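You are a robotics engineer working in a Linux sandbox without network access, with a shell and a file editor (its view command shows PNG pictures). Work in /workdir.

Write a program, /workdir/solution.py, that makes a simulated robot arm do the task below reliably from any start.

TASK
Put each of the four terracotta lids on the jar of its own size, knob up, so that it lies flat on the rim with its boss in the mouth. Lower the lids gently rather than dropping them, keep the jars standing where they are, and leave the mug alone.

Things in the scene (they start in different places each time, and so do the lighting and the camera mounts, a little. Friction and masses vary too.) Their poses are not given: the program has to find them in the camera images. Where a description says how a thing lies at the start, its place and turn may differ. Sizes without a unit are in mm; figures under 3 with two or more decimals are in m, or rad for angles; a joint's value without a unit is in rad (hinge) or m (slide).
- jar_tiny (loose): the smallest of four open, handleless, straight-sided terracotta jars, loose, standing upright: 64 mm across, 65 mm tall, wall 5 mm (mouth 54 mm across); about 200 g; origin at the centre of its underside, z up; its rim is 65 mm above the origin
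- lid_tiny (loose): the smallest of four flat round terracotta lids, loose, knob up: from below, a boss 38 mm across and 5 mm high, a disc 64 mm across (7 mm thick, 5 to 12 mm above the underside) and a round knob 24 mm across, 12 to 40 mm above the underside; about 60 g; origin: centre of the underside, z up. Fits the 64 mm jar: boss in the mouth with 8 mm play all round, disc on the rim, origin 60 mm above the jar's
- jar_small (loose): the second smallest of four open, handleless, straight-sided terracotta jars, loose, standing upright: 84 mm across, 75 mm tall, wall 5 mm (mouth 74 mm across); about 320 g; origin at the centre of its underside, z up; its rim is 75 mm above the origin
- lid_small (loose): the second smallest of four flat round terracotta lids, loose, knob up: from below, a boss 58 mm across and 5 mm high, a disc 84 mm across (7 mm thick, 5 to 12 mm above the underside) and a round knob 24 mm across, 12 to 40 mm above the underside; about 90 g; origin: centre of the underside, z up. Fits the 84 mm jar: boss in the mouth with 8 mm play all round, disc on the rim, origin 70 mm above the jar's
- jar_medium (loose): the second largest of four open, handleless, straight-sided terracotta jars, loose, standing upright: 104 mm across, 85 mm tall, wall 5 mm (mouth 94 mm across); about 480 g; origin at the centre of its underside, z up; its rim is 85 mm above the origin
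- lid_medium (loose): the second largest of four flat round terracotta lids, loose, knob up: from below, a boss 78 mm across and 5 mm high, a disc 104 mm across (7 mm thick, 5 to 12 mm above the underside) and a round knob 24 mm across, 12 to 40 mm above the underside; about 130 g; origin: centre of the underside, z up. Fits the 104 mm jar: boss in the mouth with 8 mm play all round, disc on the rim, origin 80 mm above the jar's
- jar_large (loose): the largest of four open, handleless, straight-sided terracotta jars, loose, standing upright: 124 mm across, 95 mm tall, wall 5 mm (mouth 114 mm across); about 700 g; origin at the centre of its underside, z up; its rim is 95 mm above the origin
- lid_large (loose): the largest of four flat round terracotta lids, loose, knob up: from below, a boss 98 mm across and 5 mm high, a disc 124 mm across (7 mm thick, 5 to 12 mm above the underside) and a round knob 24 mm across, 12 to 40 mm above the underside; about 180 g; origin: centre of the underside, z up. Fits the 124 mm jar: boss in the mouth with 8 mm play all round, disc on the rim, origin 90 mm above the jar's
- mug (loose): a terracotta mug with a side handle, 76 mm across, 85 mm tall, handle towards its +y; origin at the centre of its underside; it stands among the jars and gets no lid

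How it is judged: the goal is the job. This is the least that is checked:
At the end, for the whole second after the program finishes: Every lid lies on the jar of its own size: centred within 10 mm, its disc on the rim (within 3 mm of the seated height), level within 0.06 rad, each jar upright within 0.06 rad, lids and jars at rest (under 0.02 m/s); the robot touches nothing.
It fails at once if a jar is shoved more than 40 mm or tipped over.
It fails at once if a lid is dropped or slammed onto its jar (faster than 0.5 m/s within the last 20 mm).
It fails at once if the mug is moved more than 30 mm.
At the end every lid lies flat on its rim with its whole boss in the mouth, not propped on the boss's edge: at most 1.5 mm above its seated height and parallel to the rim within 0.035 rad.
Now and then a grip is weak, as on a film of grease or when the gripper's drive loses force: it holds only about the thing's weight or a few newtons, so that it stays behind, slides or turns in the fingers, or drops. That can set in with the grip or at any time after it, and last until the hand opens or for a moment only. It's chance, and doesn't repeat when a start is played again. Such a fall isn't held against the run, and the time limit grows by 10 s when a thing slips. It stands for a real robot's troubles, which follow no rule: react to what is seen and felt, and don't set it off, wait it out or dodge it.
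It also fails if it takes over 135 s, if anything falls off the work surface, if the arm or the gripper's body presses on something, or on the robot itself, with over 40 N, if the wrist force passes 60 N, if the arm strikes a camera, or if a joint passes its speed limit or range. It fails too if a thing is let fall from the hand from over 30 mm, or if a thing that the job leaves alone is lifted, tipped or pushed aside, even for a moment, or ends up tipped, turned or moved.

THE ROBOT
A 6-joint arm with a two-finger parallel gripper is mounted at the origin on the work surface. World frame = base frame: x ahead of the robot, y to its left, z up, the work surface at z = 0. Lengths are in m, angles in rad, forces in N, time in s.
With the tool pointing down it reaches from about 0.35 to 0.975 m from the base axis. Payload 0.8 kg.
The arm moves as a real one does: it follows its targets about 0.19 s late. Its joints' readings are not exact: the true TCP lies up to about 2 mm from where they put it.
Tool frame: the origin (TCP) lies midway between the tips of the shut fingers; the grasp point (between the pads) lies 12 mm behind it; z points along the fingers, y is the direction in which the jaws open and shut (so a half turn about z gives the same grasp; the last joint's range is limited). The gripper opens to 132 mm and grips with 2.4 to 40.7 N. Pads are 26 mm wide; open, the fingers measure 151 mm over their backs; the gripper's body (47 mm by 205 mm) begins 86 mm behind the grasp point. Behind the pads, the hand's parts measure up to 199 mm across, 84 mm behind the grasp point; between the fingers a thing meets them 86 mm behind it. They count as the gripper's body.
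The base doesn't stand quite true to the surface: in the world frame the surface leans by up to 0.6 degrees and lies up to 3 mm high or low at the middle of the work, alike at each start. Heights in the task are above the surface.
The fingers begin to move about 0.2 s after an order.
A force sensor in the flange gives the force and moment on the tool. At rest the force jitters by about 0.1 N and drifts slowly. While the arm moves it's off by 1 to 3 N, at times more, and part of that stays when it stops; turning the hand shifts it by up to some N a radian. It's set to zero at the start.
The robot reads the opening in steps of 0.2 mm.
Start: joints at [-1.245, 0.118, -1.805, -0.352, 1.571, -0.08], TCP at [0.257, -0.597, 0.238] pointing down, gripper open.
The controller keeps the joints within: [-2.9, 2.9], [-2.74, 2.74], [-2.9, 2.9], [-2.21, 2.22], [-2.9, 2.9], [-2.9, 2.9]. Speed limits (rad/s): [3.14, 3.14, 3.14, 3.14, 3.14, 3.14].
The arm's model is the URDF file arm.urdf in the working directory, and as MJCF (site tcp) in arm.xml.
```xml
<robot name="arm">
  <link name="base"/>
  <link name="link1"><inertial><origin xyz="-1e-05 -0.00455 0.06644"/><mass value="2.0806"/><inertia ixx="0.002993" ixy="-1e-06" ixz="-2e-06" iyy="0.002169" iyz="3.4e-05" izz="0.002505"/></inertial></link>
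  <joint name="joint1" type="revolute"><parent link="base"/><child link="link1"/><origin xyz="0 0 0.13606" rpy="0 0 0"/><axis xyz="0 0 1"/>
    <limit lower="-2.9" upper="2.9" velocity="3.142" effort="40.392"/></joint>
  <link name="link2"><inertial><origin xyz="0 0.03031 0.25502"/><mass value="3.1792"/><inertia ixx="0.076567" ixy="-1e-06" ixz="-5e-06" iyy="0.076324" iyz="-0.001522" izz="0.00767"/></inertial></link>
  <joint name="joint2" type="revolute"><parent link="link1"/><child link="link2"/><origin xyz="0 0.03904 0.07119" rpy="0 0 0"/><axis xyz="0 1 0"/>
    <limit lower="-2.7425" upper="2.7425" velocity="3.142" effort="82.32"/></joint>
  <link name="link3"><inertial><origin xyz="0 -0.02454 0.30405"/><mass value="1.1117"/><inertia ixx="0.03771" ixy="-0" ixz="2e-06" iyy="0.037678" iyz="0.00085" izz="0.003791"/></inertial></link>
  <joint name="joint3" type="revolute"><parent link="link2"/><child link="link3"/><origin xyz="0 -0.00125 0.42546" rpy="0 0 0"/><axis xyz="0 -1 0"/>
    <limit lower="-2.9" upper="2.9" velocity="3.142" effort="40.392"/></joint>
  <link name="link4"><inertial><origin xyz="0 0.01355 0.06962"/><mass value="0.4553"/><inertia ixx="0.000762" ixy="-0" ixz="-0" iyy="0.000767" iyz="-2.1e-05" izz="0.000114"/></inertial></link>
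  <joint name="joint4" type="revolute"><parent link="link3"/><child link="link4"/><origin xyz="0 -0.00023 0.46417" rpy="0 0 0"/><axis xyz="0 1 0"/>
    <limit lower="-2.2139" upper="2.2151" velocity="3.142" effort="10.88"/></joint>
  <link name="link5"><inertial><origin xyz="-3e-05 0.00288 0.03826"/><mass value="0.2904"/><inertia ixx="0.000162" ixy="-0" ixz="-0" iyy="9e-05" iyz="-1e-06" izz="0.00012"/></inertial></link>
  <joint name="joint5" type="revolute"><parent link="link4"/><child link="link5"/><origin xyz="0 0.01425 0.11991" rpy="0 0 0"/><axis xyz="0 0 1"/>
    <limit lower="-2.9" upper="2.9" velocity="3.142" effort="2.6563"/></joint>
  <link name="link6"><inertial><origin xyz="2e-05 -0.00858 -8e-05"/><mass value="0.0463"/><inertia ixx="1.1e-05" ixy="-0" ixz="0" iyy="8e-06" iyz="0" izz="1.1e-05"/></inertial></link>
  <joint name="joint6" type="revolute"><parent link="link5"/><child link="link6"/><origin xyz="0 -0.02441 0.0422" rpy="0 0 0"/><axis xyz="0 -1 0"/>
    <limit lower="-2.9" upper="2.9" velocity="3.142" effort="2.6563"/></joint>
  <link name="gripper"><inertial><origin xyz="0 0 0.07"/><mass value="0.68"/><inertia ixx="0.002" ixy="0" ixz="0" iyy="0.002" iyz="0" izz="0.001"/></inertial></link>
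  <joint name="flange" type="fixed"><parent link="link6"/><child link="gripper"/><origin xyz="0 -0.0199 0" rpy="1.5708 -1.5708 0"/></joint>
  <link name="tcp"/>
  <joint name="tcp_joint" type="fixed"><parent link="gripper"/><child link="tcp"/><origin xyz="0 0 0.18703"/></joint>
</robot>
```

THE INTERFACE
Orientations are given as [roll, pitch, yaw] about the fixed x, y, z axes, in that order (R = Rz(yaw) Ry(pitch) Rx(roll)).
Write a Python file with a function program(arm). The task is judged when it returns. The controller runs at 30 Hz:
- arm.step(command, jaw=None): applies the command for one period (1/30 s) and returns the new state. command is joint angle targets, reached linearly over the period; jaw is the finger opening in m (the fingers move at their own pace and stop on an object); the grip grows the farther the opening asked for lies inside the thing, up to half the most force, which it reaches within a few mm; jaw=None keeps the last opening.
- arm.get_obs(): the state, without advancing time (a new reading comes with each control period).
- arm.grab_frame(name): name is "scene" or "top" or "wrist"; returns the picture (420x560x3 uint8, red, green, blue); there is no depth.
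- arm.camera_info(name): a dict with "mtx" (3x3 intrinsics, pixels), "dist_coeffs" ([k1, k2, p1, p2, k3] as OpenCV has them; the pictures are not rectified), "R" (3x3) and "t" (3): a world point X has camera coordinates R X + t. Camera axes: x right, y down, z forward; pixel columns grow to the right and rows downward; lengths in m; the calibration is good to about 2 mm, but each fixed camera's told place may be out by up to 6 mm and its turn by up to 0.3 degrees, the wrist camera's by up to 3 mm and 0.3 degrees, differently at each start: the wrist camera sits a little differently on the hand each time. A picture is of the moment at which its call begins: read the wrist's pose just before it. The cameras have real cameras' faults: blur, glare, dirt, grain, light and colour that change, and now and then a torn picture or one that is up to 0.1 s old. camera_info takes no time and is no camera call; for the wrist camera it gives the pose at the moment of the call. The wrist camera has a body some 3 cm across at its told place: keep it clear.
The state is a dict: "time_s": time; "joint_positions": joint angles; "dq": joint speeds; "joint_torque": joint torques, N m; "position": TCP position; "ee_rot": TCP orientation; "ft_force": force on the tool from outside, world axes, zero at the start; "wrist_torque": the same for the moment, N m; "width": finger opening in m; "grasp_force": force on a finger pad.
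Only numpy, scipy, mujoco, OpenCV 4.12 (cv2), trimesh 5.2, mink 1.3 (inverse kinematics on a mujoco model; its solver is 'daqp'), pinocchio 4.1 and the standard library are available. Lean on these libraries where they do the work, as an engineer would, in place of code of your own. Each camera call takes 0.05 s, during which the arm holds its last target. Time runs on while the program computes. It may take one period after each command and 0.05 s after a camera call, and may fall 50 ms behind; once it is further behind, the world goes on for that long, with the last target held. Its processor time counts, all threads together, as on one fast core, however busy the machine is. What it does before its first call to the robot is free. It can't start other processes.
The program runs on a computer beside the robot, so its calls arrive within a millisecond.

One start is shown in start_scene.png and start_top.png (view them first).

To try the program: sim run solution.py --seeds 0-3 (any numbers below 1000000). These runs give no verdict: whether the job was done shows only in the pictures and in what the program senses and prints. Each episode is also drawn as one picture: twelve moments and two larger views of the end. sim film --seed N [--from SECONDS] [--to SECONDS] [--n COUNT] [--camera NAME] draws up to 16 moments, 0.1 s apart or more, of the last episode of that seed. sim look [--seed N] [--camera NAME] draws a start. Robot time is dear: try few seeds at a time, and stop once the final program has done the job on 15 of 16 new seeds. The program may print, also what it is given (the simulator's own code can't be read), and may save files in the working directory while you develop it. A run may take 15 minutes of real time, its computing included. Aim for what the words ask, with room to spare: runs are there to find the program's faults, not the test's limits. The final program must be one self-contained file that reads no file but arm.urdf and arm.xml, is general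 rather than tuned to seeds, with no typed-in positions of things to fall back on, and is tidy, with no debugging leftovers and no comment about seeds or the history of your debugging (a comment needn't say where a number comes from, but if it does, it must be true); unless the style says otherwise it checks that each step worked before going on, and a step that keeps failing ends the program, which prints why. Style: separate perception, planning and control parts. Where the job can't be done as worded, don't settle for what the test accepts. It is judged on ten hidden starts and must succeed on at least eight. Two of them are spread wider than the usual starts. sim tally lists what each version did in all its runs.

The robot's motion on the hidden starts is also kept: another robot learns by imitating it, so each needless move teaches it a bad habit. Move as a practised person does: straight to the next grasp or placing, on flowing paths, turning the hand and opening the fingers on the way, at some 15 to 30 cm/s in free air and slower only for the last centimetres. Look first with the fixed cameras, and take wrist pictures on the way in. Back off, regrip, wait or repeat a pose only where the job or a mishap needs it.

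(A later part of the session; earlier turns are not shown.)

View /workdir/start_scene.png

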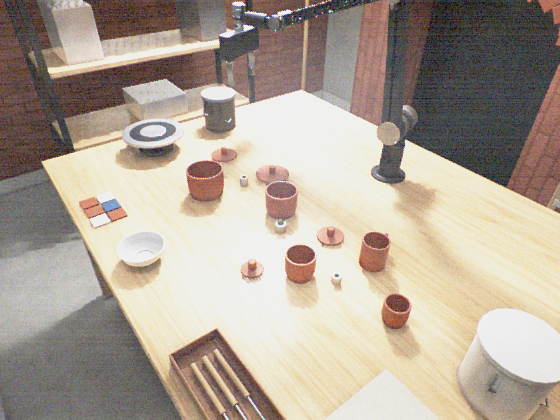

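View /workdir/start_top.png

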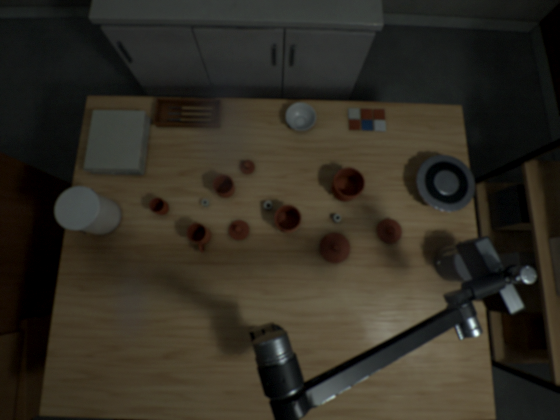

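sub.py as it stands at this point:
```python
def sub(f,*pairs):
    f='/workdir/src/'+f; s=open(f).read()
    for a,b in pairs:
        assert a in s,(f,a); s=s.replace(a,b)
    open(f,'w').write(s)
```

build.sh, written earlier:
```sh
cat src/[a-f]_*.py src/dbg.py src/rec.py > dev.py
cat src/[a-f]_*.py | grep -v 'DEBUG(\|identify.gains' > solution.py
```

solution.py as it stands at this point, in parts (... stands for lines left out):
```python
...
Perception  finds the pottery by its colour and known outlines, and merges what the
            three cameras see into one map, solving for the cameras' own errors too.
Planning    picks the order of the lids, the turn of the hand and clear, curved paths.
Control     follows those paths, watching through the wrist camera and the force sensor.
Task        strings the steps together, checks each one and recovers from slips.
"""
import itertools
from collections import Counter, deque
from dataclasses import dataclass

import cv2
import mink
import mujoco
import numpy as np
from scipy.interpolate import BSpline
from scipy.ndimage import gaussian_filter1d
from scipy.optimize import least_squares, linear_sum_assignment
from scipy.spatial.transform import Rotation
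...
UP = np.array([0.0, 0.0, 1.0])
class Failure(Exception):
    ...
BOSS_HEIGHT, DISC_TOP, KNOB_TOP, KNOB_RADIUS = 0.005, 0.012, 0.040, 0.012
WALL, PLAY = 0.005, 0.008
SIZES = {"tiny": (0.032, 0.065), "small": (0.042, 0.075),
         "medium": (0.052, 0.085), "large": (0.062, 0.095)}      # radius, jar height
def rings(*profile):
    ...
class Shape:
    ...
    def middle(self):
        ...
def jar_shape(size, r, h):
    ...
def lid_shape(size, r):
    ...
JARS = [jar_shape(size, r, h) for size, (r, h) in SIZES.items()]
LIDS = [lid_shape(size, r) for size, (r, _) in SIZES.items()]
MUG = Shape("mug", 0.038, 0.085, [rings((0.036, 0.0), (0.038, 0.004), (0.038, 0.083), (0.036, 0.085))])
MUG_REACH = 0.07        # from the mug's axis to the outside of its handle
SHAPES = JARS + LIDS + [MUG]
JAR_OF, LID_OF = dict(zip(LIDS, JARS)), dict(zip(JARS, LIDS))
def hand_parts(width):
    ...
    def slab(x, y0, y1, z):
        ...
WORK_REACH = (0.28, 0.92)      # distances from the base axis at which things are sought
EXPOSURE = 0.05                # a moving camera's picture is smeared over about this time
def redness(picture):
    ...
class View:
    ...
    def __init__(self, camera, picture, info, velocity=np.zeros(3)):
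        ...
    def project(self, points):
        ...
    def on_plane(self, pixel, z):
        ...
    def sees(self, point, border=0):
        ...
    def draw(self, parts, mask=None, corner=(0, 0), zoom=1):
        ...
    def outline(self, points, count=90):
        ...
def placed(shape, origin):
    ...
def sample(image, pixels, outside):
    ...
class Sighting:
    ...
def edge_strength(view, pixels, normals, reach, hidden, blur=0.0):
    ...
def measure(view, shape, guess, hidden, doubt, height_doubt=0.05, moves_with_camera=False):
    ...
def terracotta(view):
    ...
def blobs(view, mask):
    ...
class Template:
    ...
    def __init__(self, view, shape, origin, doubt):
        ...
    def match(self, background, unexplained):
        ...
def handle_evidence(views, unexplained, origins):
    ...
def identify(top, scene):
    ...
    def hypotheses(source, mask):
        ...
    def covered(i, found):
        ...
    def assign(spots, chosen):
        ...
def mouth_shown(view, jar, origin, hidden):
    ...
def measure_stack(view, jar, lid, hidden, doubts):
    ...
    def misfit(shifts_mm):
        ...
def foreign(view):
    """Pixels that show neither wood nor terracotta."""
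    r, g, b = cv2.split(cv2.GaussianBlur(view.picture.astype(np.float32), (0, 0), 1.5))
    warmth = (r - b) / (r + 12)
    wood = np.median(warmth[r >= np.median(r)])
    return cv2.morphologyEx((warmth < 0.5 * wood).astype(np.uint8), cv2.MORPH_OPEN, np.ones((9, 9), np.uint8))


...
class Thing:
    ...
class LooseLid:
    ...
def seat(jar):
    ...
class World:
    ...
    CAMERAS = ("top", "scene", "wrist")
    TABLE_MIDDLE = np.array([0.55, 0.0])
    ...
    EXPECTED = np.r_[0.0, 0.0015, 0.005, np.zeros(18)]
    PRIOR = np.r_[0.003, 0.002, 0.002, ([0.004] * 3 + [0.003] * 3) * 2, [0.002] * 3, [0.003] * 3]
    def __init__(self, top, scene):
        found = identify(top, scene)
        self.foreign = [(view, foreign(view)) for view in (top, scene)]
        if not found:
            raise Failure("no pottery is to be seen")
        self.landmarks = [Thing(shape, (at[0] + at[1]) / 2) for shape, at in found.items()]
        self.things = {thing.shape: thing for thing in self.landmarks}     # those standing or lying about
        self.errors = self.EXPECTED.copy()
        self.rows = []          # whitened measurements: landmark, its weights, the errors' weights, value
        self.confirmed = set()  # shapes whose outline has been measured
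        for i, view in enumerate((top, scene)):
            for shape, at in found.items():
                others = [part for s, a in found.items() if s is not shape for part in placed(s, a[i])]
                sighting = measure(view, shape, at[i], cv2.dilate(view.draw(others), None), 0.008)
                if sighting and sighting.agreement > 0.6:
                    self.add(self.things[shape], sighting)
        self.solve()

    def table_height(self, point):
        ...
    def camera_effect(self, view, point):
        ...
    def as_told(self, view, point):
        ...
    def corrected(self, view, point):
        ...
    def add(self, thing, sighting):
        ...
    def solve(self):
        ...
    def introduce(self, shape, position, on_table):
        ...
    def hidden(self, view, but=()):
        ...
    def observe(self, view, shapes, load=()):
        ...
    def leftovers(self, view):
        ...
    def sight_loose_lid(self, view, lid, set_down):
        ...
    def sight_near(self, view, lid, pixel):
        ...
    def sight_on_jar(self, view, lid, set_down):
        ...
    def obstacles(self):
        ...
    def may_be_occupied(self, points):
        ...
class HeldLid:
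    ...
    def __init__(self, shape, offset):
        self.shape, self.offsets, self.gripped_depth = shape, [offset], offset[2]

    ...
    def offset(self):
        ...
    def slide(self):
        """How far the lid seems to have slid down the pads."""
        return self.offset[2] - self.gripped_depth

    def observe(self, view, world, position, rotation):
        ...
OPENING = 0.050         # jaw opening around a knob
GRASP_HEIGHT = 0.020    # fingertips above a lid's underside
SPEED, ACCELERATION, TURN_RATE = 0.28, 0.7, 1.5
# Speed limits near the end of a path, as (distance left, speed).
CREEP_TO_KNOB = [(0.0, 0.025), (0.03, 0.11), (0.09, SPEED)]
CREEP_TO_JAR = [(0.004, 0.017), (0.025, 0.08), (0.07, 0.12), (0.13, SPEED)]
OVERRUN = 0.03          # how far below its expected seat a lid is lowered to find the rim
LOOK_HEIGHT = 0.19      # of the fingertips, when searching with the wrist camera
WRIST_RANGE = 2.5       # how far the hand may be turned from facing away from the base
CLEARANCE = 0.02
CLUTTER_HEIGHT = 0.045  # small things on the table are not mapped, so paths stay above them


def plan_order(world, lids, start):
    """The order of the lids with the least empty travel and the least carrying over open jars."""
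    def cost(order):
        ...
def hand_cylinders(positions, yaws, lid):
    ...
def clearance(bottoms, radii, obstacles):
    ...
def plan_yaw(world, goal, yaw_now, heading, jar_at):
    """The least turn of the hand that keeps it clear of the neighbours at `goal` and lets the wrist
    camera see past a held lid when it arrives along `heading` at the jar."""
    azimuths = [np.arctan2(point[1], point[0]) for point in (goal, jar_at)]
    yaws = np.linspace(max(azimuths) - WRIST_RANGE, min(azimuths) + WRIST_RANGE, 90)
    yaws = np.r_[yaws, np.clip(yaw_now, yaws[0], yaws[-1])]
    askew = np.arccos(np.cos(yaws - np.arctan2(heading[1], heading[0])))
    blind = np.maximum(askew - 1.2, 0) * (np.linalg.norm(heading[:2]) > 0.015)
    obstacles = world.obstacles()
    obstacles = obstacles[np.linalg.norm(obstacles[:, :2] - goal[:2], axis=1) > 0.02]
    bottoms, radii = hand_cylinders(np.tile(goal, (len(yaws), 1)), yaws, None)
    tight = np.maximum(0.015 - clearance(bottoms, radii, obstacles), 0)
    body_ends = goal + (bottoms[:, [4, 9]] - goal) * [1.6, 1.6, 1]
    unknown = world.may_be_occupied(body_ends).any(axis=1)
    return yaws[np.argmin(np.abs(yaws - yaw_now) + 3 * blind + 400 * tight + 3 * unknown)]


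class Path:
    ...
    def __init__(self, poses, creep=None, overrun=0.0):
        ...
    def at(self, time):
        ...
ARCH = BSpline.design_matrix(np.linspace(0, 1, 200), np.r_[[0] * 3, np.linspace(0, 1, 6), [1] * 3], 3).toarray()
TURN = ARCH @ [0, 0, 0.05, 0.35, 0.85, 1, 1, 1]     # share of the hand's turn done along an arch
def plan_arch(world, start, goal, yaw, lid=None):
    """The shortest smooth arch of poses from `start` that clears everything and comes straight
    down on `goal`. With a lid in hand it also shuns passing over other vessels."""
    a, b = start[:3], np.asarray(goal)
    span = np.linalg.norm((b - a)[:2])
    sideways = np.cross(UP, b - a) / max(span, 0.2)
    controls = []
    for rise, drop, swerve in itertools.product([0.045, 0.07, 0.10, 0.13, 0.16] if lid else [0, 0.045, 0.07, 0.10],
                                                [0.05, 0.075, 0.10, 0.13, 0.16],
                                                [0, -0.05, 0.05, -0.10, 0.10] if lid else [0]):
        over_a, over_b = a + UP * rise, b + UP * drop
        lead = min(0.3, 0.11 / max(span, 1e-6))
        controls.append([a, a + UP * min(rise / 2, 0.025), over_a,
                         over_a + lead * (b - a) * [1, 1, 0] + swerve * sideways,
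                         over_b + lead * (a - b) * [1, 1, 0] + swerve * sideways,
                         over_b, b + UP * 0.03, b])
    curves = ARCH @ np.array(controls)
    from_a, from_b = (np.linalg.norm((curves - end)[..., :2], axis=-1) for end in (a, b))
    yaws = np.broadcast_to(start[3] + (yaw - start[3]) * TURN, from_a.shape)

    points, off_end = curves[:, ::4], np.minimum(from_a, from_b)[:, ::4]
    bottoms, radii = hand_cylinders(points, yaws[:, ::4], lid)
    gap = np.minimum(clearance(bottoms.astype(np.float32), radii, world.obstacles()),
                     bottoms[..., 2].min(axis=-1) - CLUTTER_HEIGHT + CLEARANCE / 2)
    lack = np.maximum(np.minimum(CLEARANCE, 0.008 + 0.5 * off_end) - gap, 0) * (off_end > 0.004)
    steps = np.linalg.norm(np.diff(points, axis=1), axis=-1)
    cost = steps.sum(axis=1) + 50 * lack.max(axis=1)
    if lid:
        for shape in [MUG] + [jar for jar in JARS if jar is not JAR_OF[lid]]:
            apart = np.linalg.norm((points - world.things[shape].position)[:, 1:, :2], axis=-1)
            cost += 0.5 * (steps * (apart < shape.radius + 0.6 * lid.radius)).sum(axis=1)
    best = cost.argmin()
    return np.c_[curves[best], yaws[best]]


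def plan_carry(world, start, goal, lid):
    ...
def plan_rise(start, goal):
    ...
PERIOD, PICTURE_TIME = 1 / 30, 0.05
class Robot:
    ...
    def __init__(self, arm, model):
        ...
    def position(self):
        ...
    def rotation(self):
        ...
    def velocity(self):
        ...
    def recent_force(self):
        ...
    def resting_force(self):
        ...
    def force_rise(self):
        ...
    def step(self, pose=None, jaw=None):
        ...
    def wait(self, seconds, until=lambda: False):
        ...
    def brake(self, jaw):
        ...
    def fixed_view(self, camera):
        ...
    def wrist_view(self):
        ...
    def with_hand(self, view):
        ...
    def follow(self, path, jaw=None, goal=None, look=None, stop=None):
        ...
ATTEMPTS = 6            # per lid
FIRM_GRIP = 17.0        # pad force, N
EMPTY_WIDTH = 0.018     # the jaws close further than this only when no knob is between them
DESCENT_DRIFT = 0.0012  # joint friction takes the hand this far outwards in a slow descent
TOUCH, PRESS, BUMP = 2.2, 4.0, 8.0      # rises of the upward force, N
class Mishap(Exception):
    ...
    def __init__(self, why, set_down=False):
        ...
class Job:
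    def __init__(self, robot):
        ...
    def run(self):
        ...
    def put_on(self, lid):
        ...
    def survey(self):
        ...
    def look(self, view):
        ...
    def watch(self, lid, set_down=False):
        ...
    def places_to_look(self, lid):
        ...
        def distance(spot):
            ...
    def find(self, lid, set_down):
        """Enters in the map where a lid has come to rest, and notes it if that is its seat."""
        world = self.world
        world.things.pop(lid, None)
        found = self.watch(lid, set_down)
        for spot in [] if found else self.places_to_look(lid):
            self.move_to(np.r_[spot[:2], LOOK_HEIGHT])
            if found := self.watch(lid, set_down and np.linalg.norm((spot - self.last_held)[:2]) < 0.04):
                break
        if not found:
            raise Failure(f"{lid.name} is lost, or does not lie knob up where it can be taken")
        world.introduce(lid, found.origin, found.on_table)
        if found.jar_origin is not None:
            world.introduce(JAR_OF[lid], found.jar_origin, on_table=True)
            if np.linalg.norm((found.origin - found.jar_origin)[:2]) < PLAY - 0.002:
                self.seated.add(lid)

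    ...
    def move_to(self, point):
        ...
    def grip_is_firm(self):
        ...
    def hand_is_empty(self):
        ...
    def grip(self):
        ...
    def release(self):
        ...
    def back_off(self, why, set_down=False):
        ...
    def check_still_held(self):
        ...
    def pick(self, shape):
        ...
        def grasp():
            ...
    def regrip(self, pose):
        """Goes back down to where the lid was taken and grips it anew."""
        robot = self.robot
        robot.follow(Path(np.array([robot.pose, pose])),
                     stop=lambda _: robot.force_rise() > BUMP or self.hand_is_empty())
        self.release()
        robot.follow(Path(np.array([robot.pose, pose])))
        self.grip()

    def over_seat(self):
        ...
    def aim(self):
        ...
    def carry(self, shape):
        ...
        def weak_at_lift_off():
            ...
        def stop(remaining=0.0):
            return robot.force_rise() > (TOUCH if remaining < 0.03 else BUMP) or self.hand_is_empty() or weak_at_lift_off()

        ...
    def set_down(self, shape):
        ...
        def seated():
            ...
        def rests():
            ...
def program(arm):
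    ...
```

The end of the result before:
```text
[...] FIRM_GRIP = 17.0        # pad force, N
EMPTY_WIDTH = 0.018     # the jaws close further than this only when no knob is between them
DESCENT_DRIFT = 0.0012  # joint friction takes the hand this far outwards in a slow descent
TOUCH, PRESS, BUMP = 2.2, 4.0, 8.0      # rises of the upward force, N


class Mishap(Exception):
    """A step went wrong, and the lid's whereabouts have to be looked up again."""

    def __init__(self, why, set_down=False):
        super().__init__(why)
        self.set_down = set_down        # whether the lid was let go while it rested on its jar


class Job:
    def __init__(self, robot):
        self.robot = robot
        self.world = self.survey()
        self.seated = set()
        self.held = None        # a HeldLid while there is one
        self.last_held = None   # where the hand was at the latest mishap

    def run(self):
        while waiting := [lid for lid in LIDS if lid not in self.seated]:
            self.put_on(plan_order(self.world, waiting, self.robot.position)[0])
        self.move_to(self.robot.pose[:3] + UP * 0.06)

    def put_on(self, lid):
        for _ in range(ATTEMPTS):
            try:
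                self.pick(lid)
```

```bash
cd /workdir; python3 - <<'E'
from sub import sub
sub('a_head.py',("import Counter, deque","import deque"))
sub('c_map.py',("""        self.foreign = [(view, foreign(view)) for view in (top, scene)]
        if not found:
            raise Failure("no pottery is to be seen")
""","""        if not found:
            raise Failure("no pottery is to be seen")
        self.foreign = [(view, foreign(view)) for view in (top, scene)]
"""),
("Pixels that show neither wood nor terracotta.","Broad patches that show neither wood nor terracotta."),
("self.shape, self.offsets, self.gripped_depth = shape, [offset], offset[2]","self.shape, self.as_gripped, self.offsets = shape, offset, [offset]"),
("self.gripped_depth","self.as_gripped[2]"))
sub('d_plan.py',("WRIST_RANGE = 2.5","WRIST_RANGE = 2.2"),
("    body_ends = goal + (bottoms[:, [4, 9]] - goal) * [1.6, 1.6, 1]\n    unknown = world.may_be_occupied(body_ends).any(axis=1)\n",
 "    outermost = goal + (bottoms[:, [2, 4, 7, 9]] - goal) * [1.6, 1.6, 1]       # of the fingers and the body\n    unknown = world.may_be_occupied(outermost).any(axis=1)\n"),
("    return yaws[np.argmin(np.abs(yaws - yaw_now) + 3 * blind + 400 * tight + 3 * unknown)]","    # Costs are in radians of turning; the view is a help, and not worth a very long turn.\n    return yaws[np.argmin(np.abs(yaws - yaw_now) + np.minimum(3 * blind, 2.4) + 400 * tight + 3 * unknown)]"),
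("    lack = np.maximum(np.min","    # Less room is asked for close to the ends, and none straight above them.\n    lack = np.maximum(np.min"))
sub('f_task.py',("""            return robot.force_rise() > (TOUCH if remaining < 0.03 else BUMP) or self.hand_is_empty() or weak_at_lift_off()
""","""            contact = robot.force_rise() > (TOUCH if remaining < 0.03 else BUMP)
            return contact or self.hand_is_empty() or weak_at_lift_off()
"""),
("""        robot.follow(Path(np.array([robot.pose, pose])))
        self.grip()
""","""        robot.follow(Path(np.array([robot.pose, pose])))
        self.grip()
        self.held = HeldLid(self.held.shape, self.held.as_gripped)
"""))
E
sh build.sh; awk 'length>120' solution.py; grep -n "DEBUG\|FINAL\|seed" solution.py; md5sum solution.py; sim run solution.py --seeds 100-107
```

```text
0419dd2f4aee366e75e5a591da4d6743  solution.py
seed 100: ran (29.63 s, 0.33 s of it while the program computed)
  peaks (forces smoothed over 0.04 s; joint_speed as a share of its limit): {'wrist_N': 4.36, 'joint_speed': 0.48}
  printed:
    lid_tiny: the grip went weak; taking a new one
    All four lids are on their jars.
seed 101: ran (30.89 s, 0.31 s of it while the program computed)
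  peaks (forces smoothed over 0.04 s; joint_speed as a share of its limit): {'wrist_N': 3.54, 'joint_speed': 0.42}
  printed:
    All four lids are on their jars.
seed 102: ran (30.12 s, 0.3 s of it while the program computed)
  peaks (forces smoothed over 0.04 s; joint_speed as a share of its limit): {'wrist_N': 2.68, 'joint_speed': 0.42}
  printed:
    All four lids are on their jars.
seed 103: ran (30.17 s, 0.62 s of it while the program computed)
  peaks (forces smoothed over 0.04 s; joint_speed as a share of its limit): {'wrist_N': 4.69, 'joint_speed': 0.44}
  printed:
    lid_tiny: it did not come down as expected; checking how it lies
    All four lids are on their jars.
seed 104: ran (31.77 s, 0.47 s of it while the program computed)
  peaks (forces smoothed over 0.04 s; joint_speed as a share of its limit): {'wrist_N': 4.4, 'joint_speed': 0.49}
  printed:
    All four lids are on their jars.
seed 105: ran (30.62 s, 0.31 s of it while the program computed)
  peaks (forces smoothed over 0.04 s; joint_speed as a share of its limit): {'wrist_N': 5.52, 'joint_speed': 0.36}
  printed:
    All four lids are on their jars.
seed 106: ran (35.78 s, 0.42 s of it while the program computed)
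  peaks (forces smoothed over 0.04 s; joint_speed as a share of its limit): {'wrist_N': 6.68, 'joint_speed': 0.22}
  printed:
    lid_small: the grip went weak; taking a new one
    lid_small: the grip went weak; taking a new one
    lid_small: it did not come down as expected; checking how it lies
    All four lids are on their jars.
seed 107: ran (27.07 s, 0.32 s of it while the program computed)
  peaks (forces smoothed over 0.04 s; joint_speed as a share of its limit): {'wrist_N': 3.17, 'joint_speed': 0.46}
  printed:
    All four lids are on their jars.
seed 100 drawn, picture: /workdir/pics/film_55_100.png
seed 101 drawn, picture: /workdir/pics/film_55_101.png
seed 102 drawn, picture: /workdir/pics/film_55_102.png
seed 103 drawn, picture: /workdir/pics/film_55_103.png
seed 104 drawn, picture: /workdir/pics/film_55_104.png
seed 105 drawn, picture: /workdir/pics/film_55_105.png
seed 106 drawn, picture: /workdir/pics/film_55_106.png
seed 107 drawn, picture: /workdir/pics/film_55_107.png
8 run
```

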